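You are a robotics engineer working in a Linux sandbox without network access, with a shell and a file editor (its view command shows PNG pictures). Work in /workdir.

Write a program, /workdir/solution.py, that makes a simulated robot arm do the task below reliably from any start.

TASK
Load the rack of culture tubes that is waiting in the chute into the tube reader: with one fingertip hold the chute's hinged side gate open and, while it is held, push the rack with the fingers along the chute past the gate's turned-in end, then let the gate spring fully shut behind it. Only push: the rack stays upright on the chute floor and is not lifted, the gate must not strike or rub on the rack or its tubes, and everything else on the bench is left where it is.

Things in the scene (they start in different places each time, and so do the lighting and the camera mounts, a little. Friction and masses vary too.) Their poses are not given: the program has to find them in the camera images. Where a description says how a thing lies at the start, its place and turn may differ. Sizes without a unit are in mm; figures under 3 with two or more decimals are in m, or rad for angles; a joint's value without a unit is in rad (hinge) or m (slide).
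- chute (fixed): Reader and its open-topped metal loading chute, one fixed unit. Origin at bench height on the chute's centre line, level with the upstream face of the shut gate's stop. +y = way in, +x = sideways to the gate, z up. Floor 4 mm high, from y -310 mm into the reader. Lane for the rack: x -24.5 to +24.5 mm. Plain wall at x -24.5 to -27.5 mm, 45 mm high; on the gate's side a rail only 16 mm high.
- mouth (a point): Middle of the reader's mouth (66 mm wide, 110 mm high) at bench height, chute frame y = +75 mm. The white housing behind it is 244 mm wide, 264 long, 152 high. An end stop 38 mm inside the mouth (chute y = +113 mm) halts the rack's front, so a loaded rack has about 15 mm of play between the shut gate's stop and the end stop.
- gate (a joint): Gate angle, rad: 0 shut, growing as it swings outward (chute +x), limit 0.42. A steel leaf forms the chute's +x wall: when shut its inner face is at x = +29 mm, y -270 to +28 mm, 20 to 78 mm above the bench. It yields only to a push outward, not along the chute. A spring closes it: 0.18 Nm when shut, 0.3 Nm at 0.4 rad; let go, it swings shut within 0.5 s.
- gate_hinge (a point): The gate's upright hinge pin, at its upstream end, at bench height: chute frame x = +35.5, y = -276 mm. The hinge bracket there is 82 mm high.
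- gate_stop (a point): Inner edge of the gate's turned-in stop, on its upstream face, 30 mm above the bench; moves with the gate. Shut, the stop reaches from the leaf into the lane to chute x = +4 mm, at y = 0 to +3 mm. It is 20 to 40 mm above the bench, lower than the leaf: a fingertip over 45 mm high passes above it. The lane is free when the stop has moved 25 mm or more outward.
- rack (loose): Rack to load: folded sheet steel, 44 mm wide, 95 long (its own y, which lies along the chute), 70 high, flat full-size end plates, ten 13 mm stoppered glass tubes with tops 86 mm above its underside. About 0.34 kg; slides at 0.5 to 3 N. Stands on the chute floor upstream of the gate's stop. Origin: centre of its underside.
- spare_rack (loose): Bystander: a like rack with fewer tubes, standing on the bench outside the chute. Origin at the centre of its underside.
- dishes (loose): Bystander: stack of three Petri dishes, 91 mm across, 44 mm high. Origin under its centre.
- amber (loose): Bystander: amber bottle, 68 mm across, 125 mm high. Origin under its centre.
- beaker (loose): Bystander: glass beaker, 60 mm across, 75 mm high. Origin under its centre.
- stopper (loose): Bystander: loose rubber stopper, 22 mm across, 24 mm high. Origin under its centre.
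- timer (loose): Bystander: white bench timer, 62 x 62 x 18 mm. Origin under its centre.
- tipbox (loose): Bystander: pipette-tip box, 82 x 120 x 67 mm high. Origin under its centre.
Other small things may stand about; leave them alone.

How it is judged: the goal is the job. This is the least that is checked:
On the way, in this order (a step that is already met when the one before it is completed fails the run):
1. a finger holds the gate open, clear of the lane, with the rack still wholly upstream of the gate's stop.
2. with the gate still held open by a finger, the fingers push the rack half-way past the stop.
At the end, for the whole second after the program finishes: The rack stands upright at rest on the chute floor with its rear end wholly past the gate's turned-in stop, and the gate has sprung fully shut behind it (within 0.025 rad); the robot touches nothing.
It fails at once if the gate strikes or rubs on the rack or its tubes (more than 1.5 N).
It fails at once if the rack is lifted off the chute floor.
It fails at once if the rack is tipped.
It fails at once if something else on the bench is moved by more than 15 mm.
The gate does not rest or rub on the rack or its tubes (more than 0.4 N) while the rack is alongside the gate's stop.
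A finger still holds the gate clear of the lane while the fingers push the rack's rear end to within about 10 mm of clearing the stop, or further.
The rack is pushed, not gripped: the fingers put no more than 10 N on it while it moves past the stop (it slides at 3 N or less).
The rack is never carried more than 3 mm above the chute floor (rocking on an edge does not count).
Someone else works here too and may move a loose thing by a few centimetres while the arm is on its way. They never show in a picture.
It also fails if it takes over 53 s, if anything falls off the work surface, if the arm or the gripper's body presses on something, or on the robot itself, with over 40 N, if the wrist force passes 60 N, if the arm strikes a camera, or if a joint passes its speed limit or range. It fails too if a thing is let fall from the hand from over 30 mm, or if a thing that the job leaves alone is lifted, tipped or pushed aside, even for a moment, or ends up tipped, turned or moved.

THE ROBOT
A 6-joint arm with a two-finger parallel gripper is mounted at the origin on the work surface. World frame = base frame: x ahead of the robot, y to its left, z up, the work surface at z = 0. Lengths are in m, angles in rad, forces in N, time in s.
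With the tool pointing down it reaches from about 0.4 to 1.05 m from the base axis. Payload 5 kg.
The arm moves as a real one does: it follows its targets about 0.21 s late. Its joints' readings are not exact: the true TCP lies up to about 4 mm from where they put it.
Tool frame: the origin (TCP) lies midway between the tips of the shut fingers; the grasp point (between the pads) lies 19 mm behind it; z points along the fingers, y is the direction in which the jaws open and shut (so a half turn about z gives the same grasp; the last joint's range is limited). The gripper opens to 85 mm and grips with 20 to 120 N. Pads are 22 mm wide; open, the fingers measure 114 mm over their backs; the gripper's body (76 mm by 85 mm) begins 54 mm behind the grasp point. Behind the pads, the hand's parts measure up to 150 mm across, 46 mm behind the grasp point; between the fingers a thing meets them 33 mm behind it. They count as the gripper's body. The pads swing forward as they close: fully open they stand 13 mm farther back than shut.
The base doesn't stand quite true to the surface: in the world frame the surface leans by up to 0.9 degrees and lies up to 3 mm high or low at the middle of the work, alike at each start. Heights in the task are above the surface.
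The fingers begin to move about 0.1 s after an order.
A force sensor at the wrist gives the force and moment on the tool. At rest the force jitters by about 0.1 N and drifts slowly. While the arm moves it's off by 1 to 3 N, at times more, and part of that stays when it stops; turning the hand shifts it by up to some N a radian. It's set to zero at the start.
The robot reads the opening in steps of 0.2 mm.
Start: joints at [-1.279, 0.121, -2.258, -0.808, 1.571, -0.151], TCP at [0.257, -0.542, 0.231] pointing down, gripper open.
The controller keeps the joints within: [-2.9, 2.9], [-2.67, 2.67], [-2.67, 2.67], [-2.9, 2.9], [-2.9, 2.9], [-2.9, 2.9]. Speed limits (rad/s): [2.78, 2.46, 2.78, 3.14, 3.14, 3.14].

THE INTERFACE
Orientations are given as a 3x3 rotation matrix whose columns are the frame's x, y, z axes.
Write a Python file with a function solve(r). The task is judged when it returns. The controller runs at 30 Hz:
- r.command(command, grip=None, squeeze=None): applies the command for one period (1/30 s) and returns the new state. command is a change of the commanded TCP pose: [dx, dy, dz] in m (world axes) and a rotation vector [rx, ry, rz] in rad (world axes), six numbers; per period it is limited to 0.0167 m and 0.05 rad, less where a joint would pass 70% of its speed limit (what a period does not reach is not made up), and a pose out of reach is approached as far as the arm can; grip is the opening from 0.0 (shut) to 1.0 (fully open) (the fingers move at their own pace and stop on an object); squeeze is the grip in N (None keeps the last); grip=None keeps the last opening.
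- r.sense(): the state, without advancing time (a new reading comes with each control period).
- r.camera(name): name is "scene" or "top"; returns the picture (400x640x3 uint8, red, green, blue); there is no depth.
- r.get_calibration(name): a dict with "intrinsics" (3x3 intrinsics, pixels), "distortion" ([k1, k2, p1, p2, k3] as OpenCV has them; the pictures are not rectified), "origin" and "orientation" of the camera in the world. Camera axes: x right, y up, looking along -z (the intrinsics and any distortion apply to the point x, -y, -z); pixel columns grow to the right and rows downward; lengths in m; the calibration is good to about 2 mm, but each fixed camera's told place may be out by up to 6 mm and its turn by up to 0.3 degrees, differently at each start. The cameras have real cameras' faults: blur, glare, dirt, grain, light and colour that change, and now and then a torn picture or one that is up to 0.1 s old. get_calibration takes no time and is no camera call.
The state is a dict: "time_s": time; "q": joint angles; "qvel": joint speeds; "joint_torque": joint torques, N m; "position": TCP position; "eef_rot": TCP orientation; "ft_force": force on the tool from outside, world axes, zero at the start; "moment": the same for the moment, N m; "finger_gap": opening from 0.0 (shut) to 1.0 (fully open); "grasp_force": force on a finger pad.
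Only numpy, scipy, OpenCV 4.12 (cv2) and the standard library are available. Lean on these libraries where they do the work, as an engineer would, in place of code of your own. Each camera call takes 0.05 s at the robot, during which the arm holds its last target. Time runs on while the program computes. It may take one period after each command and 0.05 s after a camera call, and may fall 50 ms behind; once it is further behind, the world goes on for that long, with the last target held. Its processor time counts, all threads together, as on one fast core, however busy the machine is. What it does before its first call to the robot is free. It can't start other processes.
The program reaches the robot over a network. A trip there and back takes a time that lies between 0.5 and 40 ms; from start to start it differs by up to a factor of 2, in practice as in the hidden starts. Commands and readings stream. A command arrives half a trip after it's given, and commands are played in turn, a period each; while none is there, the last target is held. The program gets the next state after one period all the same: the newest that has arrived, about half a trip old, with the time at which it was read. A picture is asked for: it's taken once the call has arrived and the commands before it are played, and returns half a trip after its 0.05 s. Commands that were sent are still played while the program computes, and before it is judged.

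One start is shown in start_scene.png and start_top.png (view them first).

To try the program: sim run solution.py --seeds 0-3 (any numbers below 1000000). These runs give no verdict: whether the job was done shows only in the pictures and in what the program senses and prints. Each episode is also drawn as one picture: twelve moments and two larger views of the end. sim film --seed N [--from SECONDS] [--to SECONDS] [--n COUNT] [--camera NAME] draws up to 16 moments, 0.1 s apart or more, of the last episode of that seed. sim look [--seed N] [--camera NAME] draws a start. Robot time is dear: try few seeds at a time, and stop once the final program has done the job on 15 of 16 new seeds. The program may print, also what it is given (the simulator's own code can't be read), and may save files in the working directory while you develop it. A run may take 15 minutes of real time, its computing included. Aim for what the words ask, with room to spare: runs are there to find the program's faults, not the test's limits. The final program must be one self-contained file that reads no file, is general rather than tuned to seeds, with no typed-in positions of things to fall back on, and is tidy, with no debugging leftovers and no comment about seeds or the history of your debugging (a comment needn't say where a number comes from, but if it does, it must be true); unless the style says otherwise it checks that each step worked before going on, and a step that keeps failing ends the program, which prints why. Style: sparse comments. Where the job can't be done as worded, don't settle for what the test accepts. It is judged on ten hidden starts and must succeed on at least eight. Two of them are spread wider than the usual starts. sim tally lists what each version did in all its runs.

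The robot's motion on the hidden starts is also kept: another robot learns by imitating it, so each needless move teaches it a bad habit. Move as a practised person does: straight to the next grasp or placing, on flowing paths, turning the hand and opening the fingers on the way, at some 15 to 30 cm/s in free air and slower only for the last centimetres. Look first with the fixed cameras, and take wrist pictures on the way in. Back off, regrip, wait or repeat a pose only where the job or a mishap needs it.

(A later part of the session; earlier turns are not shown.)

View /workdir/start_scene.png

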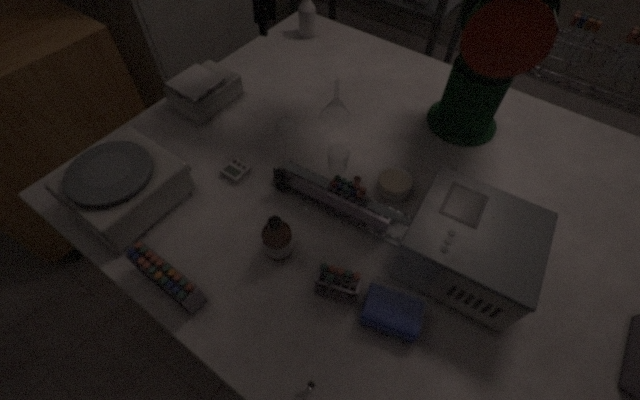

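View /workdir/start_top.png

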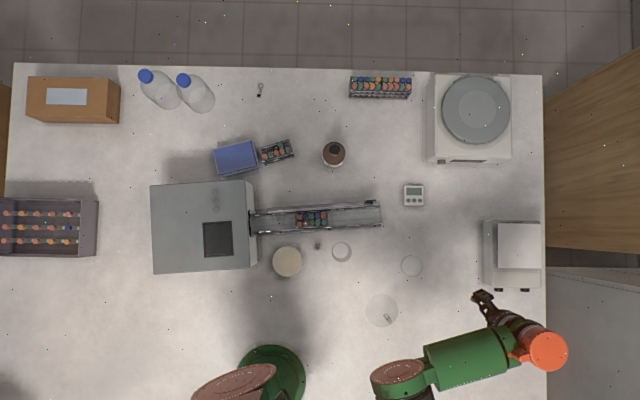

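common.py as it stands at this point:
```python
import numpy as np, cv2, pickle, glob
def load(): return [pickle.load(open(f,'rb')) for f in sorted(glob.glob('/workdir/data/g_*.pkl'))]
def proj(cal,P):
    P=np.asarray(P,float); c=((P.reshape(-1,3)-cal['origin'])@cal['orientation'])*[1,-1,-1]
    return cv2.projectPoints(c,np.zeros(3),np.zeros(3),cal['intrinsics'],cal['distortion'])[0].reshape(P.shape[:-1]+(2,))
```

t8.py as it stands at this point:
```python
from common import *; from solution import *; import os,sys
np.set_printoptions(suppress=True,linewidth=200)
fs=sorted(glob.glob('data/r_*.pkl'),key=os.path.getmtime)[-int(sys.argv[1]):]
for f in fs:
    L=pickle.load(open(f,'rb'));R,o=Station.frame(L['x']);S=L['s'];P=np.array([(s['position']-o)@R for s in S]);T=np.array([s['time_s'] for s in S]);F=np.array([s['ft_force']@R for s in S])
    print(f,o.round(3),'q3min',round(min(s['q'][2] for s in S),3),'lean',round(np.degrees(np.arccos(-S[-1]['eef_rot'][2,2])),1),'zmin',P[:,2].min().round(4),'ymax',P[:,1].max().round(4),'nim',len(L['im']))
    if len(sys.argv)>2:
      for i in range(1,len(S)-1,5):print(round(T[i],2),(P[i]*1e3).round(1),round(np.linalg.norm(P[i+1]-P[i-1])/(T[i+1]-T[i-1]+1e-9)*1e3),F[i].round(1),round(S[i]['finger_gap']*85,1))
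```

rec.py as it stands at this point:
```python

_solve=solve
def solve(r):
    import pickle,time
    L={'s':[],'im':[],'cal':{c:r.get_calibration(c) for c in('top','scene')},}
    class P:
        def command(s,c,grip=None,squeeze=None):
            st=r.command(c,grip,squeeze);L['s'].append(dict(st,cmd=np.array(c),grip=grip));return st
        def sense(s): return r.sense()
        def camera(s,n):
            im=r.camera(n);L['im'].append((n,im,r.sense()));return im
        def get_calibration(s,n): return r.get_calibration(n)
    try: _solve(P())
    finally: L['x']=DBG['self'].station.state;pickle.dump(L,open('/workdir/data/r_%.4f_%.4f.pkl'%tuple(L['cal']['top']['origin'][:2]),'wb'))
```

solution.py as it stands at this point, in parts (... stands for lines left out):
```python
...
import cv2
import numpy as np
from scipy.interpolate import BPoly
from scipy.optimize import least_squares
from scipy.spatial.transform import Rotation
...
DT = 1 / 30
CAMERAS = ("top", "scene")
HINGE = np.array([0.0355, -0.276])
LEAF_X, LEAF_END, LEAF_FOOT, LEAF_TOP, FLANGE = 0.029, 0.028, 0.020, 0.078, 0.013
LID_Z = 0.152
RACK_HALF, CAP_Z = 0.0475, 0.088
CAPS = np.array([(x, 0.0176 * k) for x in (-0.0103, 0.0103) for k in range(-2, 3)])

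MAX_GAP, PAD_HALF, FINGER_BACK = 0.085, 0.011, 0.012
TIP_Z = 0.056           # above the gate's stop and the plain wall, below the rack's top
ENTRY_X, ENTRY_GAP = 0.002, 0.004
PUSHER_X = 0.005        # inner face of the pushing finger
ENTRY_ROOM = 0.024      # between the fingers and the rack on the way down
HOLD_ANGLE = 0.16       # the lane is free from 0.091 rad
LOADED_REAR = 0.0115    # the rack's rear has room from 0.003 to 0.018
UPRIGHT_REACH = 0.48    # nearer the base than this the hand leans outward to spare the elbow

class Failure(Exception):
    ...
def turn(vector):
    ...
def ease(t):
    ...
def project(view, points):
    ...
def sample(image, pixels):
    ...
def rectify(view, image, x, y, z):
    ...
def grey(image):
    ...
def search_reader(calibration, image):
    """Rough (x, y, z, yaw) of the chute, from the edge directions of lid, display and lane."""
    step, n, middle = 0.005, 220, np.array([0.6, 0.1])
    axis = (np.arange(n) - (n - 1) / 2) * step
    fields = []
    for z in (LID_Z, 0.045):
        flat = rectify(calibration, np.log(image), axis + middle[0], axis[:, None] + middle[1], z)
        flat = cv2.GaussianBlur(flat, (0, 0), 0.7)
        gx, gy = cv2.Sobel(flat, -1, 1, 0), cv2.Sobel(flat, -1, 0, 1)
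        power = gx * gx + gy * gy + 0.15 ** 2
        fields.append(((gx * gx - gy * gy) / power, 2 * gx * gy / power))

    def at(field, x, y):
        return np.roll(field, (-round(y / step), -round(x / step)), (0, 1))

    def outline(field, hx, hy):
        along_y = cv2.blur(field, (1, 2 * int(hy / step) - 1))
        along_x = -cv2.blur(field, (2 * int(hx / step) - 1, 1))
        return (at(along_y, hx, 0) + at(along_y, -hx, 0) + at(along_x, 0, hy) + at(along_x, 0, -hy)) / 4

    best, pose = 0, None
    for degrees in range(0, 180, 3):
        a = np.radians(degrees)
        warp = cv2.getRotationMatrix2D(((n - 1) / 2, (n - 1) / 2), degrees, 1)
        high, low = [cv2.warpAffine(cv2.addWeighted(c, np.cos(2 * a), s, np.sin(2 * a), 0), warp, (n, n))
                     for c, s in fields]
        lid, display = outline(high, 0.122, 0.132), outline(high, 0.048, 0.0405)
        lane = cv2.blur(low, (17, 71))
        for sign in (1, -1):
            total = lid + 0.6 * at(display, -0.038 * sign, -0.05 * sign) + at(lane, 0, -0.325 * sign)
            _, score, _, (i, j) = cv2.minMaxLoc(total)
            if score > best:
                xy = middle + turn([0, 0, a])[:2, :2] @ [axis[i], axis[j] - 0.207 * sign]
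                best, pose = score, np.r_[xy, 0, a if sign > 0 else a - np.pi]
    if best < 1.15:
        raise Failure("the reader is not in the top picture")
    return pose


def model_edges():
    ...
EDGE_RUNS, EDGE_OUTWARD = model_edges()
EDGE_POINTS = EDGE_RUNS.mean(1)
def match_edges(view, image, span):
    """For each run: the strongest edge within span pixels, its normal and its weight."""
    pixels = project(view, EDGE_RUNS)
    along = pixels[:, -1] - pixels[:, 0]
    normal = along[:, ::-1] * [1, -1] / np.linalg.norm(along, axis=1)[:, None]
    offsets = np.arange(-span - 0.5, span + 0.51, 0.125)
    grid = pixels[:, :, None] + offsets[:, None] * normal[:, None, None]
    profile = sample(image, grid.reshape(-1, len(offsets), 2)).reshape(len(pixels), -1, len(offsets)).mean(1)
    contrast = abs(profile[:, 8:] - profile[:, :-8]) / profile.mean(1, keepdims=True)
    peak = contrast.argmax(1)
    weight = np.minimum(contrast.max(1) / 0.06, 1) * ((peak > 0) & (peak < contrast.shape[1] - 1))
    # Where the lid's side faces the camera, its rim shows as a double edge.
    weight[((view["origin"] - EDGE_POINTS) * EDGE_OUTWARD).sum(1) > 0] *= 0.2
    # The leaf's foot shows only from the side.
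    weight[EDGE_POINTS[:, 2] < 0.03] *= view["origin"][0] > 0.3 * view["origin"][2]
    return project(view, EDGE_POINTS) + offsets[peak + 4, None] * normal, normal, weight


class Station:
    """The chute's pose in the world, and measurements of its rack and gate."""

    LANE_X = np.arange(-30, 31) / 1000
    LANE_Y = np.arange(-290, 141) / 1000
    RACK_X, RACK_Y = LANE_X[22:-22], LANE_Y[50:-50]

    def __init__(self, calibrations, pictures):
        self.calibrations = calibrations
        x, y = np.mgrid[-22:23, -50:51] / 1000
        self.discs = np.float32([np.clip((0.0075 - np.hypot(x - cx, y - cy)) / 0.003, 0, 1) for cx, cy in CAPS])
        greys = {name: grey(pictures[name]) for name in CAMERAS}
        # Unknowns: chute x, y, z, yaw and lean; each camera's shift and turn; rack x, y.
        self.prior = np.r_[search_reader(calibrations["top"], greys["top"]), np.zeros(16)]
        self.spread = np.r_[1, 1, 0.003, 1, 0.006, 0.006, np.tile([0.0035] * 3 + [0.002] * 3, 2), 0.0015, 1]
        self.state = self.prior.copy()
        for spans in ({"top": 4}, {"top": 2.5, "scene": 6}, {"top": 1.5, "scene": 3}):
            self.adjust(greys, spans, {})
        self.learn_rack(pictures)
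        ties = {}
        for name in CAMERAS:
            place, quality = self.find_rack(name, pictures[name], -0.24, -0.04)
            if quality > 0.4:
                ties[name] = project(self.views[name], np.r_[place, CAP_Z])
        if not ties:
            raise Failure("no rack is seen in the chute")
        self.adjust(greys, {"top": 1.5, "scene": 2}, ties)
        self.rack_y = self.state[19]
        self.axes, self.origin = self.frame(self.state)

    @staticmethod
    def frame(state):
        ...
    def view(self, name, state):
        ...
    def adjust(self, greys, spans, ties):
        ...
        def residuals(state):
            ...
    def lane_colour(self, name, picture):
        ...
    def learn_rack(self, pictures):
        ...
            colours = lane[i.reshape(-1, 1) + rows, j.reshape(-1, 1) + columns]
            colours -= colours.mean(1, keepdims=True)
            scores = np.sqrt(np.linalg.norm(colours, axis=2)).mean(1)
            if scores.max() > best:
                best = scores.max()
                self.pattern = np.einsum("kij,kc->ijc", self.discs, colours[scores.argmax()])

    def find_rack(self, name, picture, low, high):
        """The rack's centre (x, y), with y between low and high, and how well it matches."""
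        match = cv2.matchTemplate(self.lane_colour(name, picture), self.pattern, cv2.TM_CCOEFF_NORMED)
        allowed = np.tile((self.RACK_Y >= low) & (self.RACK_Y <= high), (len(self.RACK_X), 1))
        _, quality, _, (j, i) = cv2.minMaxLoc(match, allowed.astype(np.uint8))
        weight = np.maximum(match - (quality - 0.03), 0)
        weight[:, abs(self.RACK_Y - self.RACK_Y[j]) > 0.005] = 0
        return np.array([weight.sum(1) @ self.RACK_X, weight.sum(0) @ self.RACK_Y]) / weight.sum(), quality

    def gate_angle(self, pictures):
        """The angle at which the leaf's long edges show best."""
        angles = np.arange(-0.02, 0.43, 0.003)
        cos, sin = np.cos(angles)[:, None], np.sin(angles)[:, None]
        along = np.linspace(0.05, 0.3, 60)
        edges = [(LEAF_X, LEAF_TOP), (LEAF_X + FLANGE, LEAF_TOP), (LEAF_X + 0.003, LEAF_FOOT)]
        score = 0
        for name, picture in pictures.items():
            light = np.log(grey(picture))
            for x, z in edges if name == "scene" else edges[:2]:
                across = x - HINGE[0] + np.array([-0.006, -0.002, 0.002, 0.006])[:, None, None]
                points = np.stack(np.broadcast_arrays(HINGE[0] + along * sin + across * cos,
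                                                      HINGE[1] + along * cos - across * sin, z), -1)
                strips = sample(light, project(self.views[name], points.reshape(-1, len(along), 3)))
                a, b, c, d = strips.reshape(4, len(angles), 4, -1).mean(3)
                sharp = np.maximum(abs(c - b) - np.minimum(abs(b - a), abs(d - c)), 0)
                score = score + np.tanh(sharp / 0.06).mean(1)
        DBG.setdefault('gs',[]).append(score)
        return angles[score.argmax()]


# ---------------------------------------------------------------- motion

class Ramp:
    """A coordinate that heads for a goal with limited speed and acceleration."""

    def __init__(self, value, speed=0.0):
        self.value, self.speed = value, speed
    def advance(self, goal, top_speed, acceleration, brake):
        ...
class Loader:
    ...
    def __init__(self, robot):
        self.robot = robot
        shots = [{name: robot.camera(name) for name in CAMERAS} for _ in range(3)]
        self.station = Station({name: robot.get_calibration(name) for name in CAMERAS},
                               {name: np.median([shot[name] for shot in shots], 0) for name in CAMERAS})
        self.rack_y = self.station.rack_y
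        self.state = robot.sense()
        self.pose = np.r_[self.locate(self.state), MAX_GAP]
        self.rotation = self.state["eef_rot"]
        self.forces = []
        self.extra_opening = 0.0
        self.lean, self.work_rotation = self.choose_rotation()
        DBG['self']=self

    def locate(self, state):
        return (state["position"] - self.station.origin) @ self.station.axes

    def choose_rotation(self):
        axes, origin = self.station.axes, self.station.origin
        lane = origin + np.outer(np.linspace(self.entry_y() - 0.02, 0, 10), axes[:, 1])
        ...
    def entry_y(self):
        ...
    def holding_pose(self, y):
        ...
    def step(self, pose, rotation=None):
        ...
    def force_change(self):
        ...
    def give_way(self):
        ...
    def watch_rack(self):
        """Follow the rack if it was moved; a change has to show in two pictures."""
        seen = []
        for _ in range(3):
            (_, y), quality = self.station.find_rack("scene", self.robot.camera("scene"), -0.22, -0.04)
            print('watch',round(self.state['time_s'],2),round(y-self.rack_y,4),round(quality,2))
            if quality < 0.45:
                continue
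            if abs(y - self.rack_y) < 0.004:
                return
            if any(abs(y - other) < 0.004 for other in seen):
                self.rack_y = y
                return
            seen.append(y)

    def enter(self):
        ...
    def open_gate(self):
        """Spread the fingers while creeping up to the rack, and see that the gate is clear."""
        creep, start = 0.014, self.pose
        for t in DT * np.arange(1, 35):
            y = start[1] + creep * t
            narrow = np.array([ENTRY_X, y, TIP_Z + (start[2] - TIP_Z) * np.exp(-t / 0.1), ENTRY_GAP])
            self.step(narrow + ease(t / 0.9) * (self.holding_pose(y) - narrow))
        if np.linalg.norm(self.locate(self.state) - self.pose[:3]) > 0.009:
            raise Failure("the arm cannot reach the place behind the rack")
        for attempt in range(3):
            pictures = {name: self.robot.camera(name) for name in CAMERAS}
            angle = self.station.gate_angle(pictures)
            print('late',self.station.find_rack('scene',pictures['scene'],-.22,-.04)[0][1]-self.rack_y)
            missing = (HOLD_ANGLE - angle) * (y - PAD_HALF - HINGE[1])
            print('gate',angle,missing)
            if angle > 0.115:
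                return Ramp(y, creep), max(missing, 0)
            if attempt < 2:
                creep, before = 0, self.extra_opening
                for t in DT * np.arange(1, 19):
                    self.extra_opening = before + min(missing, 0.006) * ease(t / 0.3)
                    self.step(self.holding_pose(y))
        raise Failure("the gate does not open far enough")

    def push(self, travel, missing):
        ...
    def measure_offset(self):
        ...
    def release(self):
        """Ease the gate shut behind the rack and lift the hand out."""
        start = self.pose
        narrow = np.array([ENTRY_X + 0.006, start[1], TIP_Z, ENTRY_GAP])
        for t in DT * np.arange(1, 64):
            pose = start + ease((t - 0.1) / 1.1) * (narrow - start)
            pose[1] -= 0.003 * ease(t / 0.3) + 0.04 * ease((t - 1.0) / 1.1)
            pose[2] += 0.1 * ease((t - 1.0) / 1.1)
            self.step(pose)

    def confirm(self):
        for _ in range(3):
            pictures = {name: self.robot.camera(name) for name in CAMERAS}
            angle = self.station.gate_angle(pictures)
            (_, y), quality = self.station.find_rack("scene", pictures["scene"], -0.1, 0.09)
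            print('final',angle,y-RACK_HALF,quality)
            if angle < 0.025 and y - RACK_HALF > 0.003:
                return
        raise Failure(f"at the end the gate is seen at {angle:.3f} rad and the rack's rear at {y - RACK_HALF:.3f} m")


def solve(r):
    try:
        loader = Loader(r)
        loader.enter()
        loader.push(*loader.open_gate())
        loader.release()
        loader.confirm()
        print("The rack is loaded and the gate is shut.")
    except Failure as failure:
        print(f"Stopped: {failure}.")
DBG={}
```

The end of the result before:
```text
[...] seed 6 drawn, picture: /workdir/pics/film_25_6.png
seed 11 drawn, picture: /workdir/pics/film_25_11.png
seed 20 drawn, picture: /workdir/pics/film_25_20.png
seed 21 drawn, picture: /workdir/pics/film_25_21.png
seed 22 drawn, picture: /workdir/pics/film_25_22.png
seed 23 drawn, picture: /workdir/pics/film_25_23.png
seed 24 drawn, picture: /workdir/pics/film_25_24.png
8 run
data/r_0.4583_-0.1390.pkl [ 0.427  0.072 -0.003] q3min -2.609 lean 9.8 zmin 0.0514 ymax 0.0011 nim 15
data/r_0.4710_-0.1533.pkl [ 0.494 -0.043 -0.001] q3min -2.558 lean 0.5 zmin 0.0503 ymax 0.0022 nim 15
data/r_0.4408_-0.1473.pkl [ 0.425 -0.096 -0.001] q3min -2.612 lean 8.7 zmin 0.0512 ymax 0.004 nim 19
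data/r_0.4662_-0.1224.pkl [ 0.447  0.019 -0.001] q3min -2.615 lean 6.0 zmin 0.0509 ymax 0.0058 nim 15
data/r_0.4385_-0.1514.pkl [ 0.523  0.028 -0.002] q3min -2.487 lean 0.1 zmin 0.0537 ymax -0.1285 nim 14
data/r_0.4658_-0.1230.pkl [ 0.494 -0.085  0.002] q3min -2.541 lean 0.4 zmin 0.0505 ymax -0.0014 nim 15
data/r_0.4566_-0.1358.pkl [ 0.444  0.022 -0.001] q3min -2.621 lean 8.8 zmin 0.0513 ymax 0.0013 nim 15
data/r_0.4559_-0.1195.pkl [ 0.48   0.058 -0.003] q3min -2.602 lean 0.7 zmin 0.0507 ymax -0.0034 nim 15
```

```bash
cd /workdir; cat > t10.py <<'E'
from common import *; from solution import *; import solution
def st(f):
    L=pickle.load(open(f,'rb'));return L,Station(L['cal'],{c:np.median([im for n,im,s in L['im'][:6] if n==c],0) for c in CAMERAS})
def crop(S,n,im,c=(0.03,-.1,.07),h=80,f=3):
    u=project(S.views[n],np.array(c)).astype(int);m=np.pad(im,((h,h),(h,h),(0,0)))[u[1]:u[1]+2*h,u[0]:u[0]+2*h,::-1]
    return cv2.resize(np.uint8(np.clip(m/m.mean()*120,0,255)),None,fx=f,fy=f,interpolation=cv2.INTER_CUBIC)
if __name__=='__main__':
    L,S=st('data/r_0.4385_-0.1514.pkl');ims=[crop(S,n,im) for n,im,s in L['im'][8:14]]
    for n,im,s in L['im'][8:14]:
        print(n,S.gate_angle({n:im}),np.round(solution.DBG['gs'][-1][::4],1))
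    L,S=st('data/r_0.4408_-0.1473.pkl');e=[crop(S,n,im) for n,im,s in L['im'][-2:]]
    cv2.imwrite('z.png',cv2.vconcat([cv2.hconcat(ims[0::2]+e[:1]),cv2.hconcat(ims[1::2]+e[1:])]))
E
python3 t10.py
```

View /workdir/z.png

```text
top 0.12699999999999997 [0.8 0.3 0.7 0.8 0.4 0.6 0.6 0.7 0.6 0.3 0.2 0.7 0.9 0.7 0.5 0.8 0.9 0.7
 0.5 0.4 0.3 0.2 0.1 0.2 0.2 0.1 0.1 0.3 0.4 0.6 0.7 0.8 0.7 0.7 0.7 0.6
 0.4 0.5]
scene 0.11199999999999995 [1.3 0.9 0.6 0.7 1.2 1.2 0.8 0.9 1.  1.6 1.2 1.7 1.  0.4 1.2 1.5 1.  1.
 1.4 1.5 1.3 1.2 1.4 1.2 1.4 0.7 0.8 1.  1.2 1.  0.9 0.7 0.6 0.7 0.8 0.8
 0.8 0.8]
top 0.16899999999999996 [0.9 0.5 0.8 0.8 0.6 0.4 0.5 0.5 0.6 0.6 0.7 0.7 0.5 0.3 0.8 1.  1.  0.3
 0.7 0.8 0.8 0.5 0.6 0.4 0.3 0.2 0.2 0.3 0.3 0.5 0.5 0.5 0.5 0.4 0.6 0.7
 0.6 0.6]
scene 0.2529999999999999 [1.5 0.6 0.6 0.6 1.  0.7 0.7 1.  1.1 1.5 0.8 1.1 0.8 1.1 1.1 1.1 0.9 0.8
 1.3 1.2 0.8 1.4 1.6 1.5 1.  1.  1.3 1.5 0.9 1.  1.1 1.3 1.  0.7 0.6 0.7
 1.  1.1]
top 0.012999999999999987 [0.4 0.5 0.7 1.2 0.5 0.4 0.6 0.6 0.7 0.6 0.6 0.6 0.6 0.5 0.6 0.7 0.3 0.4
 0.9 1.2 0.6 0.4 0.8 0.9 0.6 0.6 0.6 0.4 0.4 0.5 0.6 0.5 0.4 0.5 0.5 0.4
 0.3 0.4]
scene 0.2889999999999999 [1.3 1.  0.8 1.1 1.1 1.  0.5 0.7 0.8 0.9 1.2 1.3 0.8 1.2 1.1 0.8 0.8 1.1
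 1.3 0.8 0.8 0.8 1.5 0.8 1.1 1.6 1.6 1.1 1.3 1.3 1.4 0.8 1.  1.1 1.2 1.
 0.8 0.8]
```

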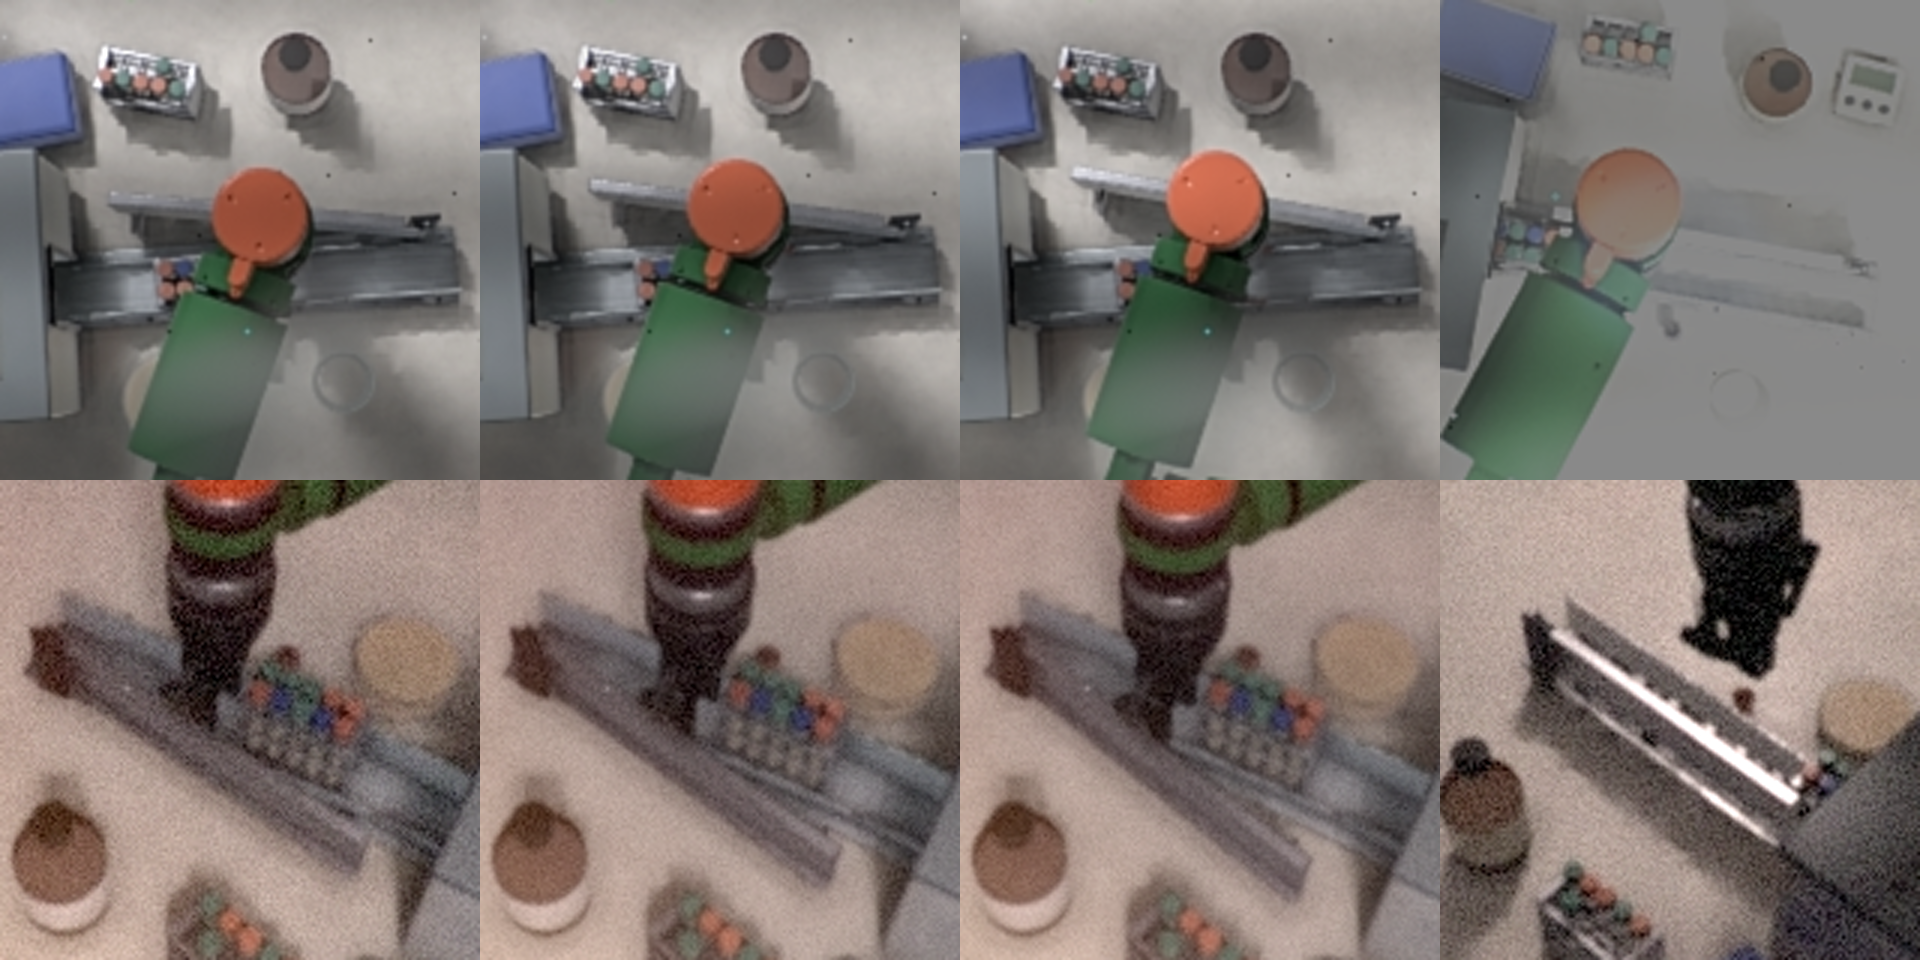

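```bash
cd /workdir; python3 - <<'E'
s=open('solution.py').read()
a=s.index("    def gate_angle");b=s.index("# ---------------------------------------------------------------- motion")
s=s[:a]+'''    def gate_lines(self, name, picture):
        """For each gate angle: the strength of long straight edges along the leaf's place."""
        grid, (height, width) = self.gate_grids[name], self.gate_grids[name].shape[1:3]
        strips = sample(np.log(grey(picture)), grid.reshape(-1, width, 2)).reshape(-1, height, width)
        profile = np.tanh((strips[:, 2:] - strips[:, :-2]) / 0.12).mean(2)
        return (np.diff(profile, axis=1) ** 2).sum(1)

    def gate_grid(self, name):
        along = np.linspace(0.04, 0.3, 64)
        across = np.arange(-0.016, 0.05 if name == "scene" else 0.018, 0.002)[:, None]
        cos, sin = np.cos(self.ANGLES)[:, None, None], np.sin(self.ANGLES)[:, None, None]
        x, y = HINGE[0] + along * sin + across * cos, HINGE[1] + along * cos - across * sin
        return project(self.views[name], np.stack(np.broadcast_arrays(x, y, LEAF_TOP), -1)).astype(np.float32)

    def gate_angle(self, pictures):
        """The chute's own edges are discounted by way of the first pictures."""
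        score = sum(self.gate_lines(name, picture) - 0.7 * self.shut_lines[name] for name, picture in pictures.items())
        DBG.setdefault('gs',[]).append(score)
        return self.ANGLES[score.argmax()]


'''+s[b:]
s=s.replace("""LANE_Y[50:-50]
""","""LANE_Y[50:-50]
    ANGLES = np.arange(-0.02, 0.43, 0.004)
""")
s=s.replace("""        self.axes, self.origin = self.frame(self.state)
""","""        self.axes, self.origin = self.frame(self.state)
        self.gate_grids = {name: self.gate_grid(name) for name in CAMERAS}
        self.shut_lines = {name: self.gate_lines(name, pictures[name]) for name in CAMERAS}
""")
s=s.replace("def find_rack(self, name, picture, low, high):","def find_rack(self, name, picture, low, high, rear_only=False):")
s=s.replace("""        match = cv2.matchTemplate(self.lane_colour(name, picture), self.pattern, cv2.TM_CCOEFF_NORMED)
""","""        pattern = self.pattern[:, :42] if rear_only else self.pattern
        match = cv2.matchTemplate(self.lane_colour(name, picture), pattern, cv2.TM_CCOEFF_NORMED)[:, :len(self.RACK_Y)]
""")
s=s.replace('pictures["scene"], -0.1, 0.09)','pictures["scene"], 0.035, 0.08, rear_only=True)').replace("if angle < 0.025 and y - RACK_HALF > 0.003:","if angle < 0.025 and quality > 0.35 and y - RACK_HALF > 0.003:")
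s=s.replace("ENTRY_X, ENTRY_GAP = 0.002","ENTRY_X, ENTRY_GAP = -0.002").replace("ENTRY_X + 0.006, start[1]","PUSHER_X + ENTRY_GAP / 2, start[1]")
open('solution.py','w').write(s)
E
cat > t11.py <<'E'
from t10 import *; import os,time
for f in sorted(glob.glob('data/r_*.pkl'),key=os.path.getmtime):
    L,S=st(f);I=L['im'][6:];print(f[5:],end=' ')
    for (n,im,s),(n2,im2,_) in zip(I,I[1:]):
        if n=='top':
            t=time.time();a=S.gate_angle({n:im,n2:im2});t=time.time()-t;g=solution.DBG['gs'][-1]
            print('| %.3f (%.3f %.3f) pk %.2f/%.2f'%(a,S.gate_angle({n:im}),S.gate_angle({n2:im2}),g.max(),g[abs(S.ANGLES-a)>.04].max()),end=' ')
    p,q=S.find_rack('scene',I[-1][1],.035,.08,True);print(' rear %.1f %.2f'%(p[1]*1e3-47.5,q),round(t,3))
E
python3 t11.py
```

```text
r_0.4681_-0.1421.pkl | 0.176 (0.212 0.176) pk 1.42/1.22 | -0.020 (-0.020 -0.004) pk 0.47/0.15  rear 13.5 0.78 0.012
r_0.4339_-0.1392.pkl | 0.164 (0.172 0.164) pk 2.10/0.91 | 0.028 (0.028 0.036) pk 0.73/0.12  rear 13.1 0.71 0.011
r_0.4583_-0.1390.pkl | 0.204 (0.204 0.204) pk 1.07/0.57 | 0.020 (0.020 0.020) pk 0.62/0.07  rear 13.0 0.71 0.012
r_0.4710_-0.1533.pkl | 0.176 (0.172 0.184) pk 1.82/0.85 | 0.020 (0.020 0.004) pk 0.35/0.11  rear 13.3 0.76 0.013
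r_0.4408_-0.1473.pkl | 0.152 (0.148 0.156) pk 1.08/0.56 | -0.004 (-0.004 0.004) pk 1.87/0.91 | -0.004 (-0.004 -0.004) pk 2.01/0.81 | -0.004 (-0.004 -0.004) pk 1.93/0.69  rear 13.0 0.67 0.013
r_0.4662_-0.1224.pkl | 0.184 (0.172 0.184) pk 1.41/0.80 | 0.012 (0.208 0.012) pk 1.17/0.45  rear 13.7 0.74 0.012
r_0.4385_-0.1514.pkl | 0.144 (0.104 0.144) pk 0.95/0.53 | 0.188 (0.224 0.188) pk 0.96/0.48 | 0.236 (0.260 0.232) pk 0.98/0.54  rear -15.4 -0.03 0.012
r_0.4658_-0.1230.pkl | 0.216 (0.216 0.220) pk 0.66/0.50 | 0.028 (0.148 0.028) pk 0.44/0.14  rear 13.0 0.72 0.008
r_0.4566_-0.1358.pkl | 0.192 (0.188 0.192) pk 1.80/0.83 | 0.024 (0.024 0.008) pk 1.04/0.55  rear 13.0 0.72 0.008
r_0.4559_-0.1195.pkl | 0.132 (0.156 0.132) pk 1.76/1.18 | 0.008 (0.072 0.008) pk 0.32/0.10  rear 13.4 0.71 0.008
```

```bash
cd /workdir; cat > t12.py <<'E'
from t10 import *; import os
rows=[]
for f in sorted(glob.glob('data/r_*.pkl'),key=os.path.getmtime):
    L,S=st(f);a=S.gate_angle({n:im for n,im,s in L['im'][8:10]});row=[]
    for k,ang in((0,0),(8,a),(9,a)):
        n,im,_=L['im'][k];along=np.arange(-.02,.32,.0006);across=np.arange(.05,-.03,-.0005)[:,None]
        x = HINGE[0] + along * np.sin(ang) + across * np.cos(ang);y = HINGE[1] + along * np.cos(ang) - across * np.sin(ang)
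        m=rectify(S.views[n],im.astype(np.float32),x,y,.078);m=np.uint8(np.clip(m/m.mean()*120,0,255))[:,:,::-1].copy()
        for u in(-.0065,.0065):m[int((.05-u)*2000),::12]=(0,0,255);m[int((.05-u)*2000),1::12]=(0,0,255)
        cv2.putText(m,'%.3f'%ang,(5,15),0,.5,(0,255,255));row.append(m)
    rows.append(cv2.hconcat(row))
cv2.imwrite('z.png',cv2.vconcat(rows))
E
python3 t12.py
```

View /workdir/z.png

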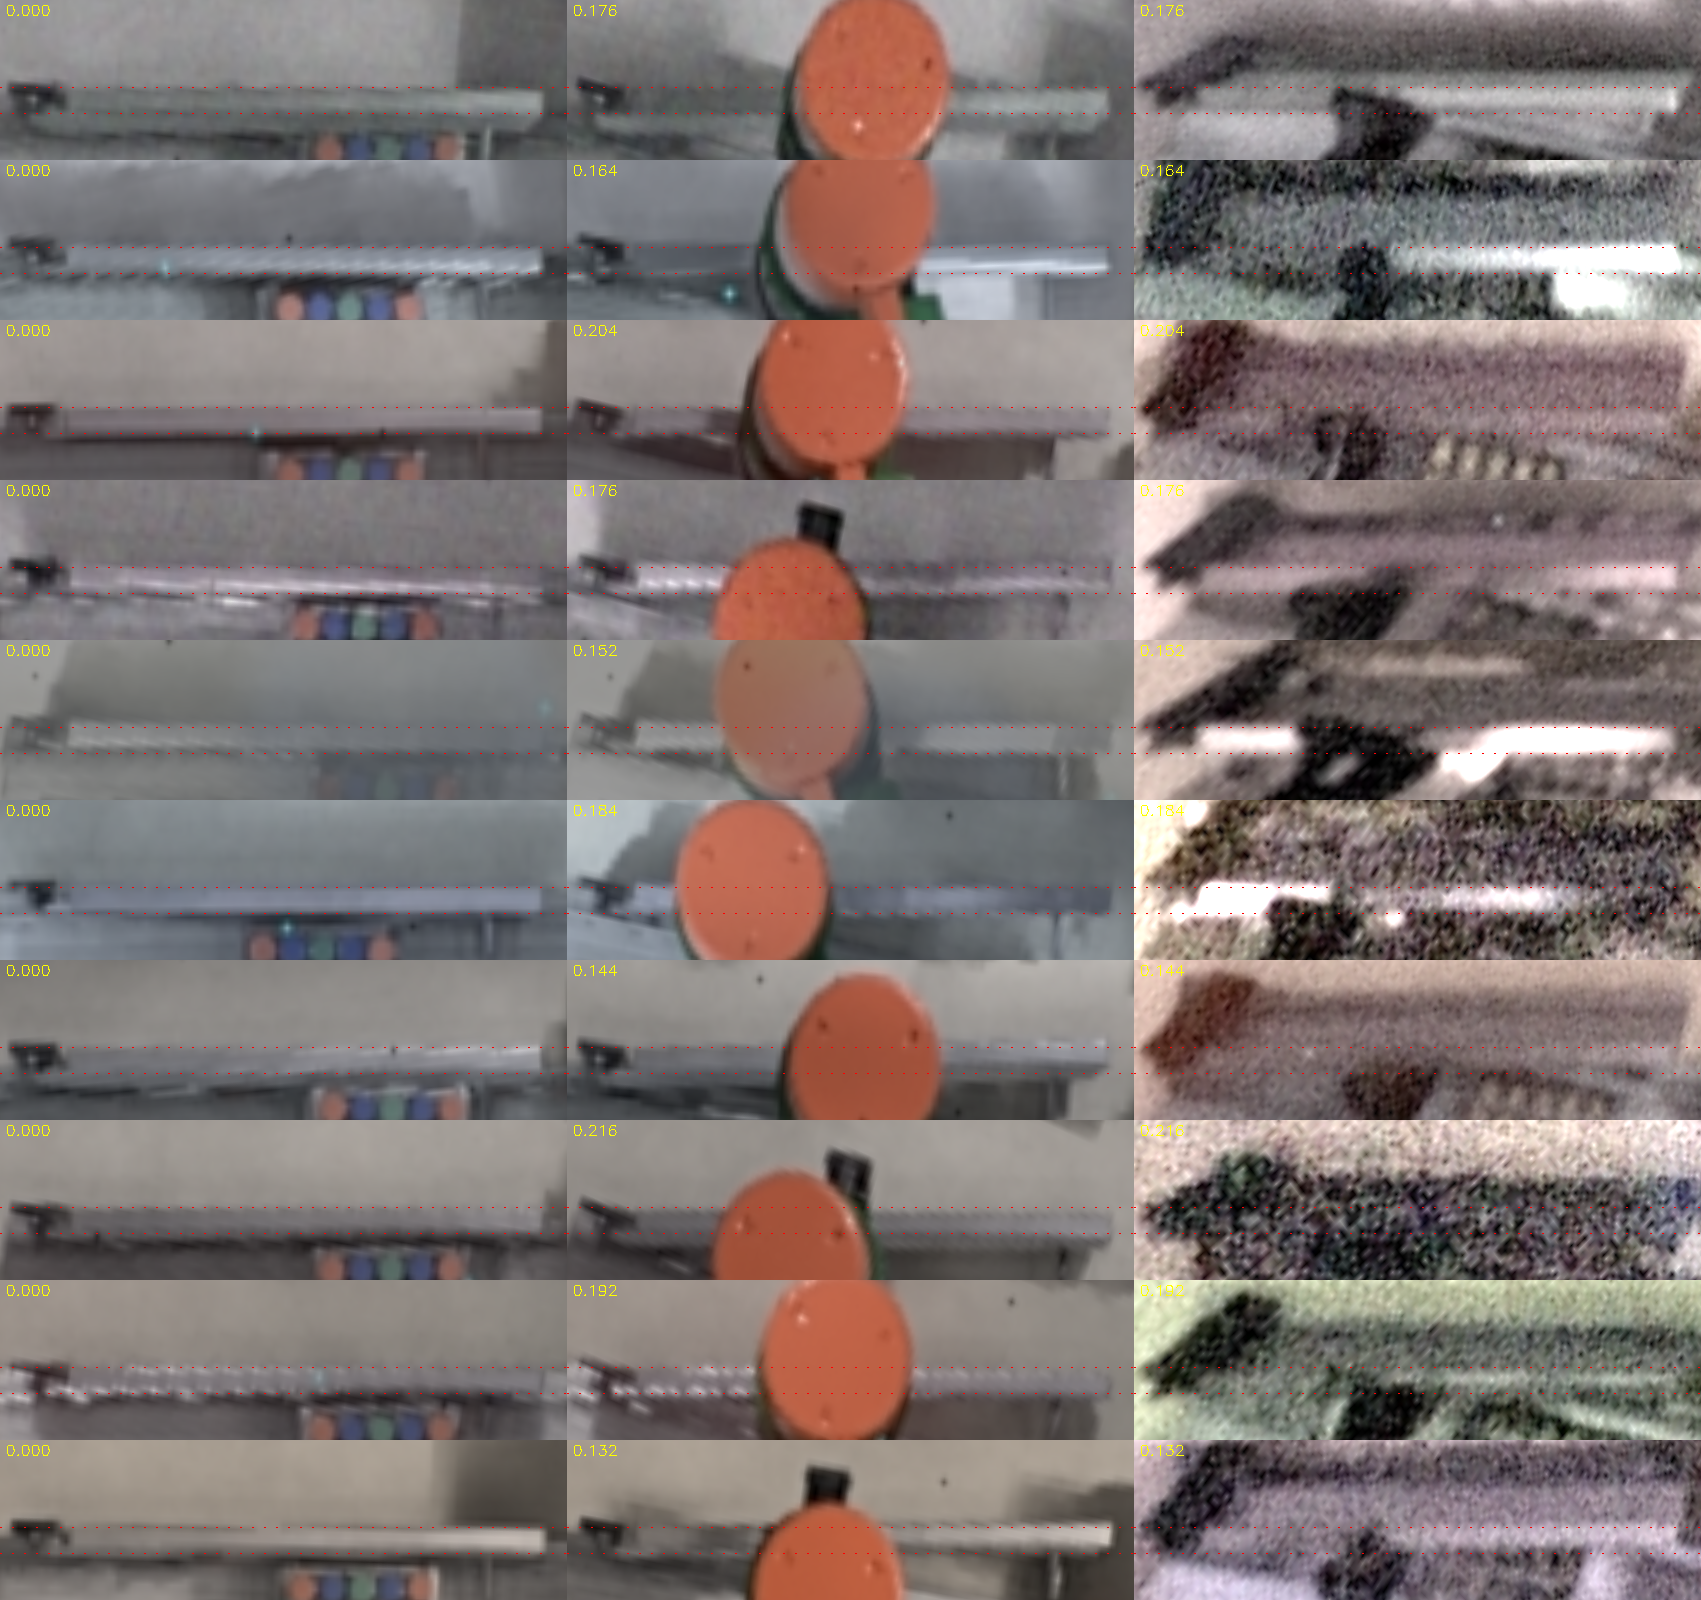

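```bash
cd /workdir; python3 - <<'E'
import re
s=open('solution.py').read()
a=s.index("    def gate_lines");b=s.index("# ---------------------------------------------------------------- motion")
s=s[:a]+'''    def gate_grid(self, name):
        """For each gate angle, the pixels of a strip that runs along the leaf."""
        along = np.linspace(0.04, 0.3, 64)
        across = np.arange(-0.016, 0.05 if name == "scene" else 0.018, 0.002)[:, None]
        cos, sin = np.cos(self.ANGLES)[:, None, None], np.sin(self.ANGLES)[:, None, None]
        x, y = HINGE[0] + along * sin + across * cos, HINGE[1] + along * cos - across * sin
        return project(self.views[name], np.stack(np.broadcast_arrays(x, y, LEAF_TOP), -1))

    def gate_lines(self, pictures):
        """For each gate angle, the strength of the edges that run the length of its strip."""
        strength = 0
        for name, grid in self.gate_grids.items():
            strips = sample(np.log(grey(pictures[name])), grid.reshape(-1, *grid.shape[2:])).reshape(grid.shape[:3])
            profile = np.tanh((strips[:, 2:] - strips[:, :-2]) / 0.12).mean(2)
            strength = strength + (np.diff(profile, axis=1) ** 2).sum(1)
        return strength

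    def gate_angle(self, pictures):
        lines = self.gate_lines(pictures)
        # The first pictures discount the chute's own edges.
        rough = self.ANGLES[np.argmax(lines - 0.7 * self.shut_lines)]
        return self.ANGLES[np.argmax(lines * (abs(self.ANGLES - rough) < 0.035))]


'''+s[b:]
s=s.replace("self.shut_lines = {name: self.gate_lines(name, pictures[name]) for name in CAMERAS}","self.shut_lines = self.gate_lines(pictures)")
s=''.join(l for l in s.splitlines(True) if 'DBG' not in l and "print('" not in l)
s=s.replace("step, n, middle = 0.005, 220, np.array([0.6, 0.1])","step, n, middle = 0.005, 240, np.array([0.55, 0.1])")
s=s.replace('''    if best < 1.15:
        raise Failure("the reader is not in the top picture")
    return pose
''','''    return pose if best > 1.25 else None
''').replace("Rough (x, y, z, yaw) of the chute, from the edge directions of lid, display and lane.","Rough (x, y, z, yaw) of the chute from the edge directions of lid, display and lane, or None.")
s=s.replace('''        # Unknowns: chute''','''        for first in CAMERAS:
            if (rough := search_reader(calibrations[first], greys[first])) is not None:
                break
        else:
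            raise Failure("the reader is not seen")
        # Unknowns: chute''').replace('np.r_[search_reader(calibrations["top"], greys["top"]), np.zeros(16)]','np.r_[rough, np.zeros(16)]').replace('({"top": 4}, {"top": 2.5,','({first: 4}, {"top": 2.5,')
s=s.replace("if quality > 0.4:","if quality > 0.5:")
s=s.replace("""            pictures = {name: self.robot.camera(name) for name in CAMERAS}
            angle = self.station.gate_angle(pictures)
            missing""","""            angle = self.station.gate_angle(self.look())
            missing""")
s=s.replace("shots = [{name: robot.camera(name) for name in CAMERAS} for _ in range(3)]","shots = [self.look() for _ in range(3)]").replace("pictures = {name: self.robot.camera(name) for name in CAMERAS}","pictures = self.look()")
s=s.replace("    def locate(","""    def look(self):
        return {name: self.robot.camera(name) for name in CAMERAS}

    def locate(""")
s=s.replace("""                return Ramp(y, creep), max(missing, 0)""","""                print(f"The gate is held open at {angle:.2f} rad.")
                return Ramp(y, creep), max(missing, 0)""")
s=s.replace("""                self.rack_y = y
""","""                print(f"The rack was moved by {1000 * (y - self.rack_y):.0f} mm.")
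                self.rack_y = y
""")
a=s.index("    def confirm")
s=s[:a]+'''    def confirm(self):
        for _ in range(3):
            pictures = self.look()
            shut = self.station.gate_angle(pictures) < 0.025
            (_, y), quality = self.station.find_rack("scene", pictures["scene"], 0.035, 0.08, rear_only=True)
            if shut and quality > 0.35 and y - RACK_HALF > 0.003:
                print(f"The gate is shut and the rack's rear is seen at y = {1000 * (y - RACK_HALF):.0f} mm.")
                return
        raise Failure("the rack is not seen past the stop" if shut else "the gate is not seen shut")


def solve(r):
    try:
        loader = Loader(r)
        loader.enter()
        loader.push(*loader.open_gate())
        loader.release()
        loader.confirm()
    except Failure as failure:
        print(f"Stopped: {failure}.")
'''
s=s.replace('''and see that the gate is clear."""''','''and see that the gate is clear.

        Returns the hand's travel along the lane and how much wider the gate should still go.
        """''')
open('solution.py','w').write(s)
E
cat > t11.py <<'E'
from t10 import *; import os,time
for f in sorted(glob.glob('data/r_*.pkl'),key=os.path.getmtime):
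    L,S=st(f);I=L['im'][6:];print(f[5:],[round(float(S.gate_angle({n:im,n2:im2})),3) for (n,im,s),(n2,im2,_) in zip(I,I[1:]) if n=='top'])
real=solution.search_reader
for d in load():
    pics={c:np.median(d[c],0) for c in CAMERAS};solution.search_reader=real;A=Station(d['cal'],pics)
    solution.search_reader=lambda c,g: None if c is d['cal']['top'] else real(c,g)
    try: B=Station(d['cal'],pics);print(np.round((B.state-A.state)[[0,1,2,3,19]]*1e3,1))
    except Failure as e: print(e)
E
python3 t11.py
cat > rec.py <<'E'

_solve=solve
_init=Loader.__init__;_watch=Loader.watch_rack;H={}
def init(s,r):
    _init(s,r);H['s']=s;H['n']=0;s.rack_y+=0.035
def watch(s):
    H['n']+=1
    if H['n']>1:_watch(s)
Loader.__init__=init;Loader.watch_rack=watch
def solve(r):
    import pickle
    L={'s':[],'im':[],'cal':{c:r.get_calibration(c) for c in('top','scene')}}
    class P:
        def command(s,c,grip=None,squeeze=None):
            st=r.command(c,grip,squeeze);L['s'].append(dict(st,cmd=np.array(c),grip=grip));return st
        def sense(s): return r.sense()
        def camera(s,n):
            im=r.camera(n);L['im'].append((n,im,r.sense()));return im
        def get_calibration(s,n): return r.get_calibration(n)
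    try: _solve(P())
    finally: L['x']=H['s'].station.state;print(L['x'][19]);pickle.dump(L,open('/workdir/data/r_%.4f_%.4f.pkl'%tuple(L['cal']['top']['origin'][:2]),'wb'))
E
cat solution.py rec.py > dev.py; sim run dev.py --seeds 22; python3 t8.py 1 v | sed -n '1p;10,34p'
```

```text
r_0.4681_-0.1421.pkl [0.176, -0.004]
r_0.4339_-0.1392.pkl [0.164, 0.012]
r_0.4583_-0.1390.pkl [0.204, 0.008]
r_0.4710_-0.1533.pkl [0.176, -0.012]
r_0.4408_-0.1473.pkl [0.152, -0.004, -0.004, -0.004]
r_0.4662_-0.1224.pkl [0.184, 0.012]
r_0.4385_-0.1514.pkl [0.144, 0.188, 0.24]
r_0.4658_-0.1230.pkl [0.216, 0.0]
r_0.4566_-0.1358.pkl [0.192, 0.008]
r_0.4559_-0.1195.pkl [0.132, 0.004]
[-3.9 -0.1  0.8  4.4  0.3]
[ 9.7 -1.5  4.1 26.7  2.3]
[-2.9  0.4 -0.5  4.3 -0.5]
[ 0.  -0.  -0.1  0.3  0. ]
[-0.1  0.  -0.1 -0.6 -0.1]
[ 0.1 -0.1  0.1  0.2  0. ]
[-0.1  0.1 -0.1 -0.  -0.1]
[ 0.2 -0.   0.2 -0.2  0.2]
[-0.2  0.2 -0.2 -0.1 -0.1]
[-4.  -1.1  1.1  1.6  0.4]
[-0.1 -0.1  0.   0.1  0. ]
[-0.1 -0.2  0.2 -0.2  0.2]
[ 0.1 -0.2  0.1  0.1  0.1]
[-1.7  0.7 -1.  -0.1 -0.6]
seed 22: ran (11.56 s, 0.21 s of it while the program computed)
  peaks (forces smoothed over 0.04 s; joint_speed as a share of its limit): {'wrist_N': 3.12, 'joint_speed': 0.3}
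  printed:
    The rack was moved by -35 mm.
    The gate is held open at 0.14 rad.
    The gate is shut and the rack's rear is seen at y = 14 mm.
    -0.061755440794817804
seed 22 drawn, picture: /workdir/pics/film_26_22.png
1 run
data/r_0.4385_-0.1514.pkl [ 0.523  0.028 -0.001] q3min -2.522 lean 0.1 zmin 0.0506 ymax 0.0005 nim 15
1.95 [-148.2 -326.2  228.6] 280 [-0.9  0.7 -0.7] 38.6
2.12 [-122.1 -287.8  225.6] 278 [-0.7  0.3  0.2] 28.6
2.28 [ -96.  -249.7  220.8] 279 [ 0.2 -0.2  0.1] 19.7
2.45 [ -71.3 -211.4  210.5] 281 [-1.1  1.8  0.2] 12.0
2.62 [ -47.1 -175.2  195.1] 273 [-1.6  1.1  0.2] 6.7
2.78 [ -26.3 -144.8  171.4] 252 [ 0.1  1.4 -0. ] 4.4
2.95 [ -13.6 -124.4  140.6] 201 [-1.   1.7  0.9] 4.0
3.23 [  -8.3 -111.    99.6] 51 [-1.   1.9 -0.6] 4.0
3.4 [  -4.3 -116.4   91.5] 97 [-0.   1.9 -0.7] 4.0
3.57 [  -3.9 -131.8   83.4] 97 [-0.8  0.4 -0.4] 4.0
3.73 [  -0.7 -143.2   80.2] 67 [-0.3  0.2  0.6] 4.0
3.9 [  -2.4 -143.5   64. ] 104 [-0.6  1.9 -0.2] 4.4
4.07 [  -2.6 -141.4   54.6] 29 [-0.2  1.  -0. ] 8.4
4.23 [   4.7 -140.2   57.3] 54 [-0.8  0.5  0.1] 15.5
4.4 [  11.1 -138.2   57.2] 38 [-1.9  0.3  0.6] 23.5
4.57 [  16.2 -135.5   54.8] 34 [-1.8  0.3  0.7] 30.2
4.73 [  20.1 -133.1   54.1] 21 [-2.3 -0.2  0. ] 33.5
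5.03 [  21.9 -129.3   54.1] 12 [-2.1 -0.2  0.3] 34.1
5.19 [  22.2 -127.8   54. ] 15 [-2.7 -0.4 -0.1] 34.4
5.36 [  24.  -123.8   53.9] 37 [-1.7 -0.7 -0.1] 35.3
5.52 [  25.8 -116.4   53.8] 54 [-2.1 -0.3  0.1] 37.0
5.69 [  27.  -106.3   53.9] 67 [-2.2 -1.3  0.8] 38.6
5.86 [ 27.1 -95.3  53.3] 65 [-1.8 -0.9  0.9] 40.4
6.08 [ 28.1 -82.   53. ] 46 [-2.2 -0.3  0.4] 42.3
6.25 [ 28.8 -73.6  52.7] 61 [-1.5 -0.2  0.1] 43.9
```

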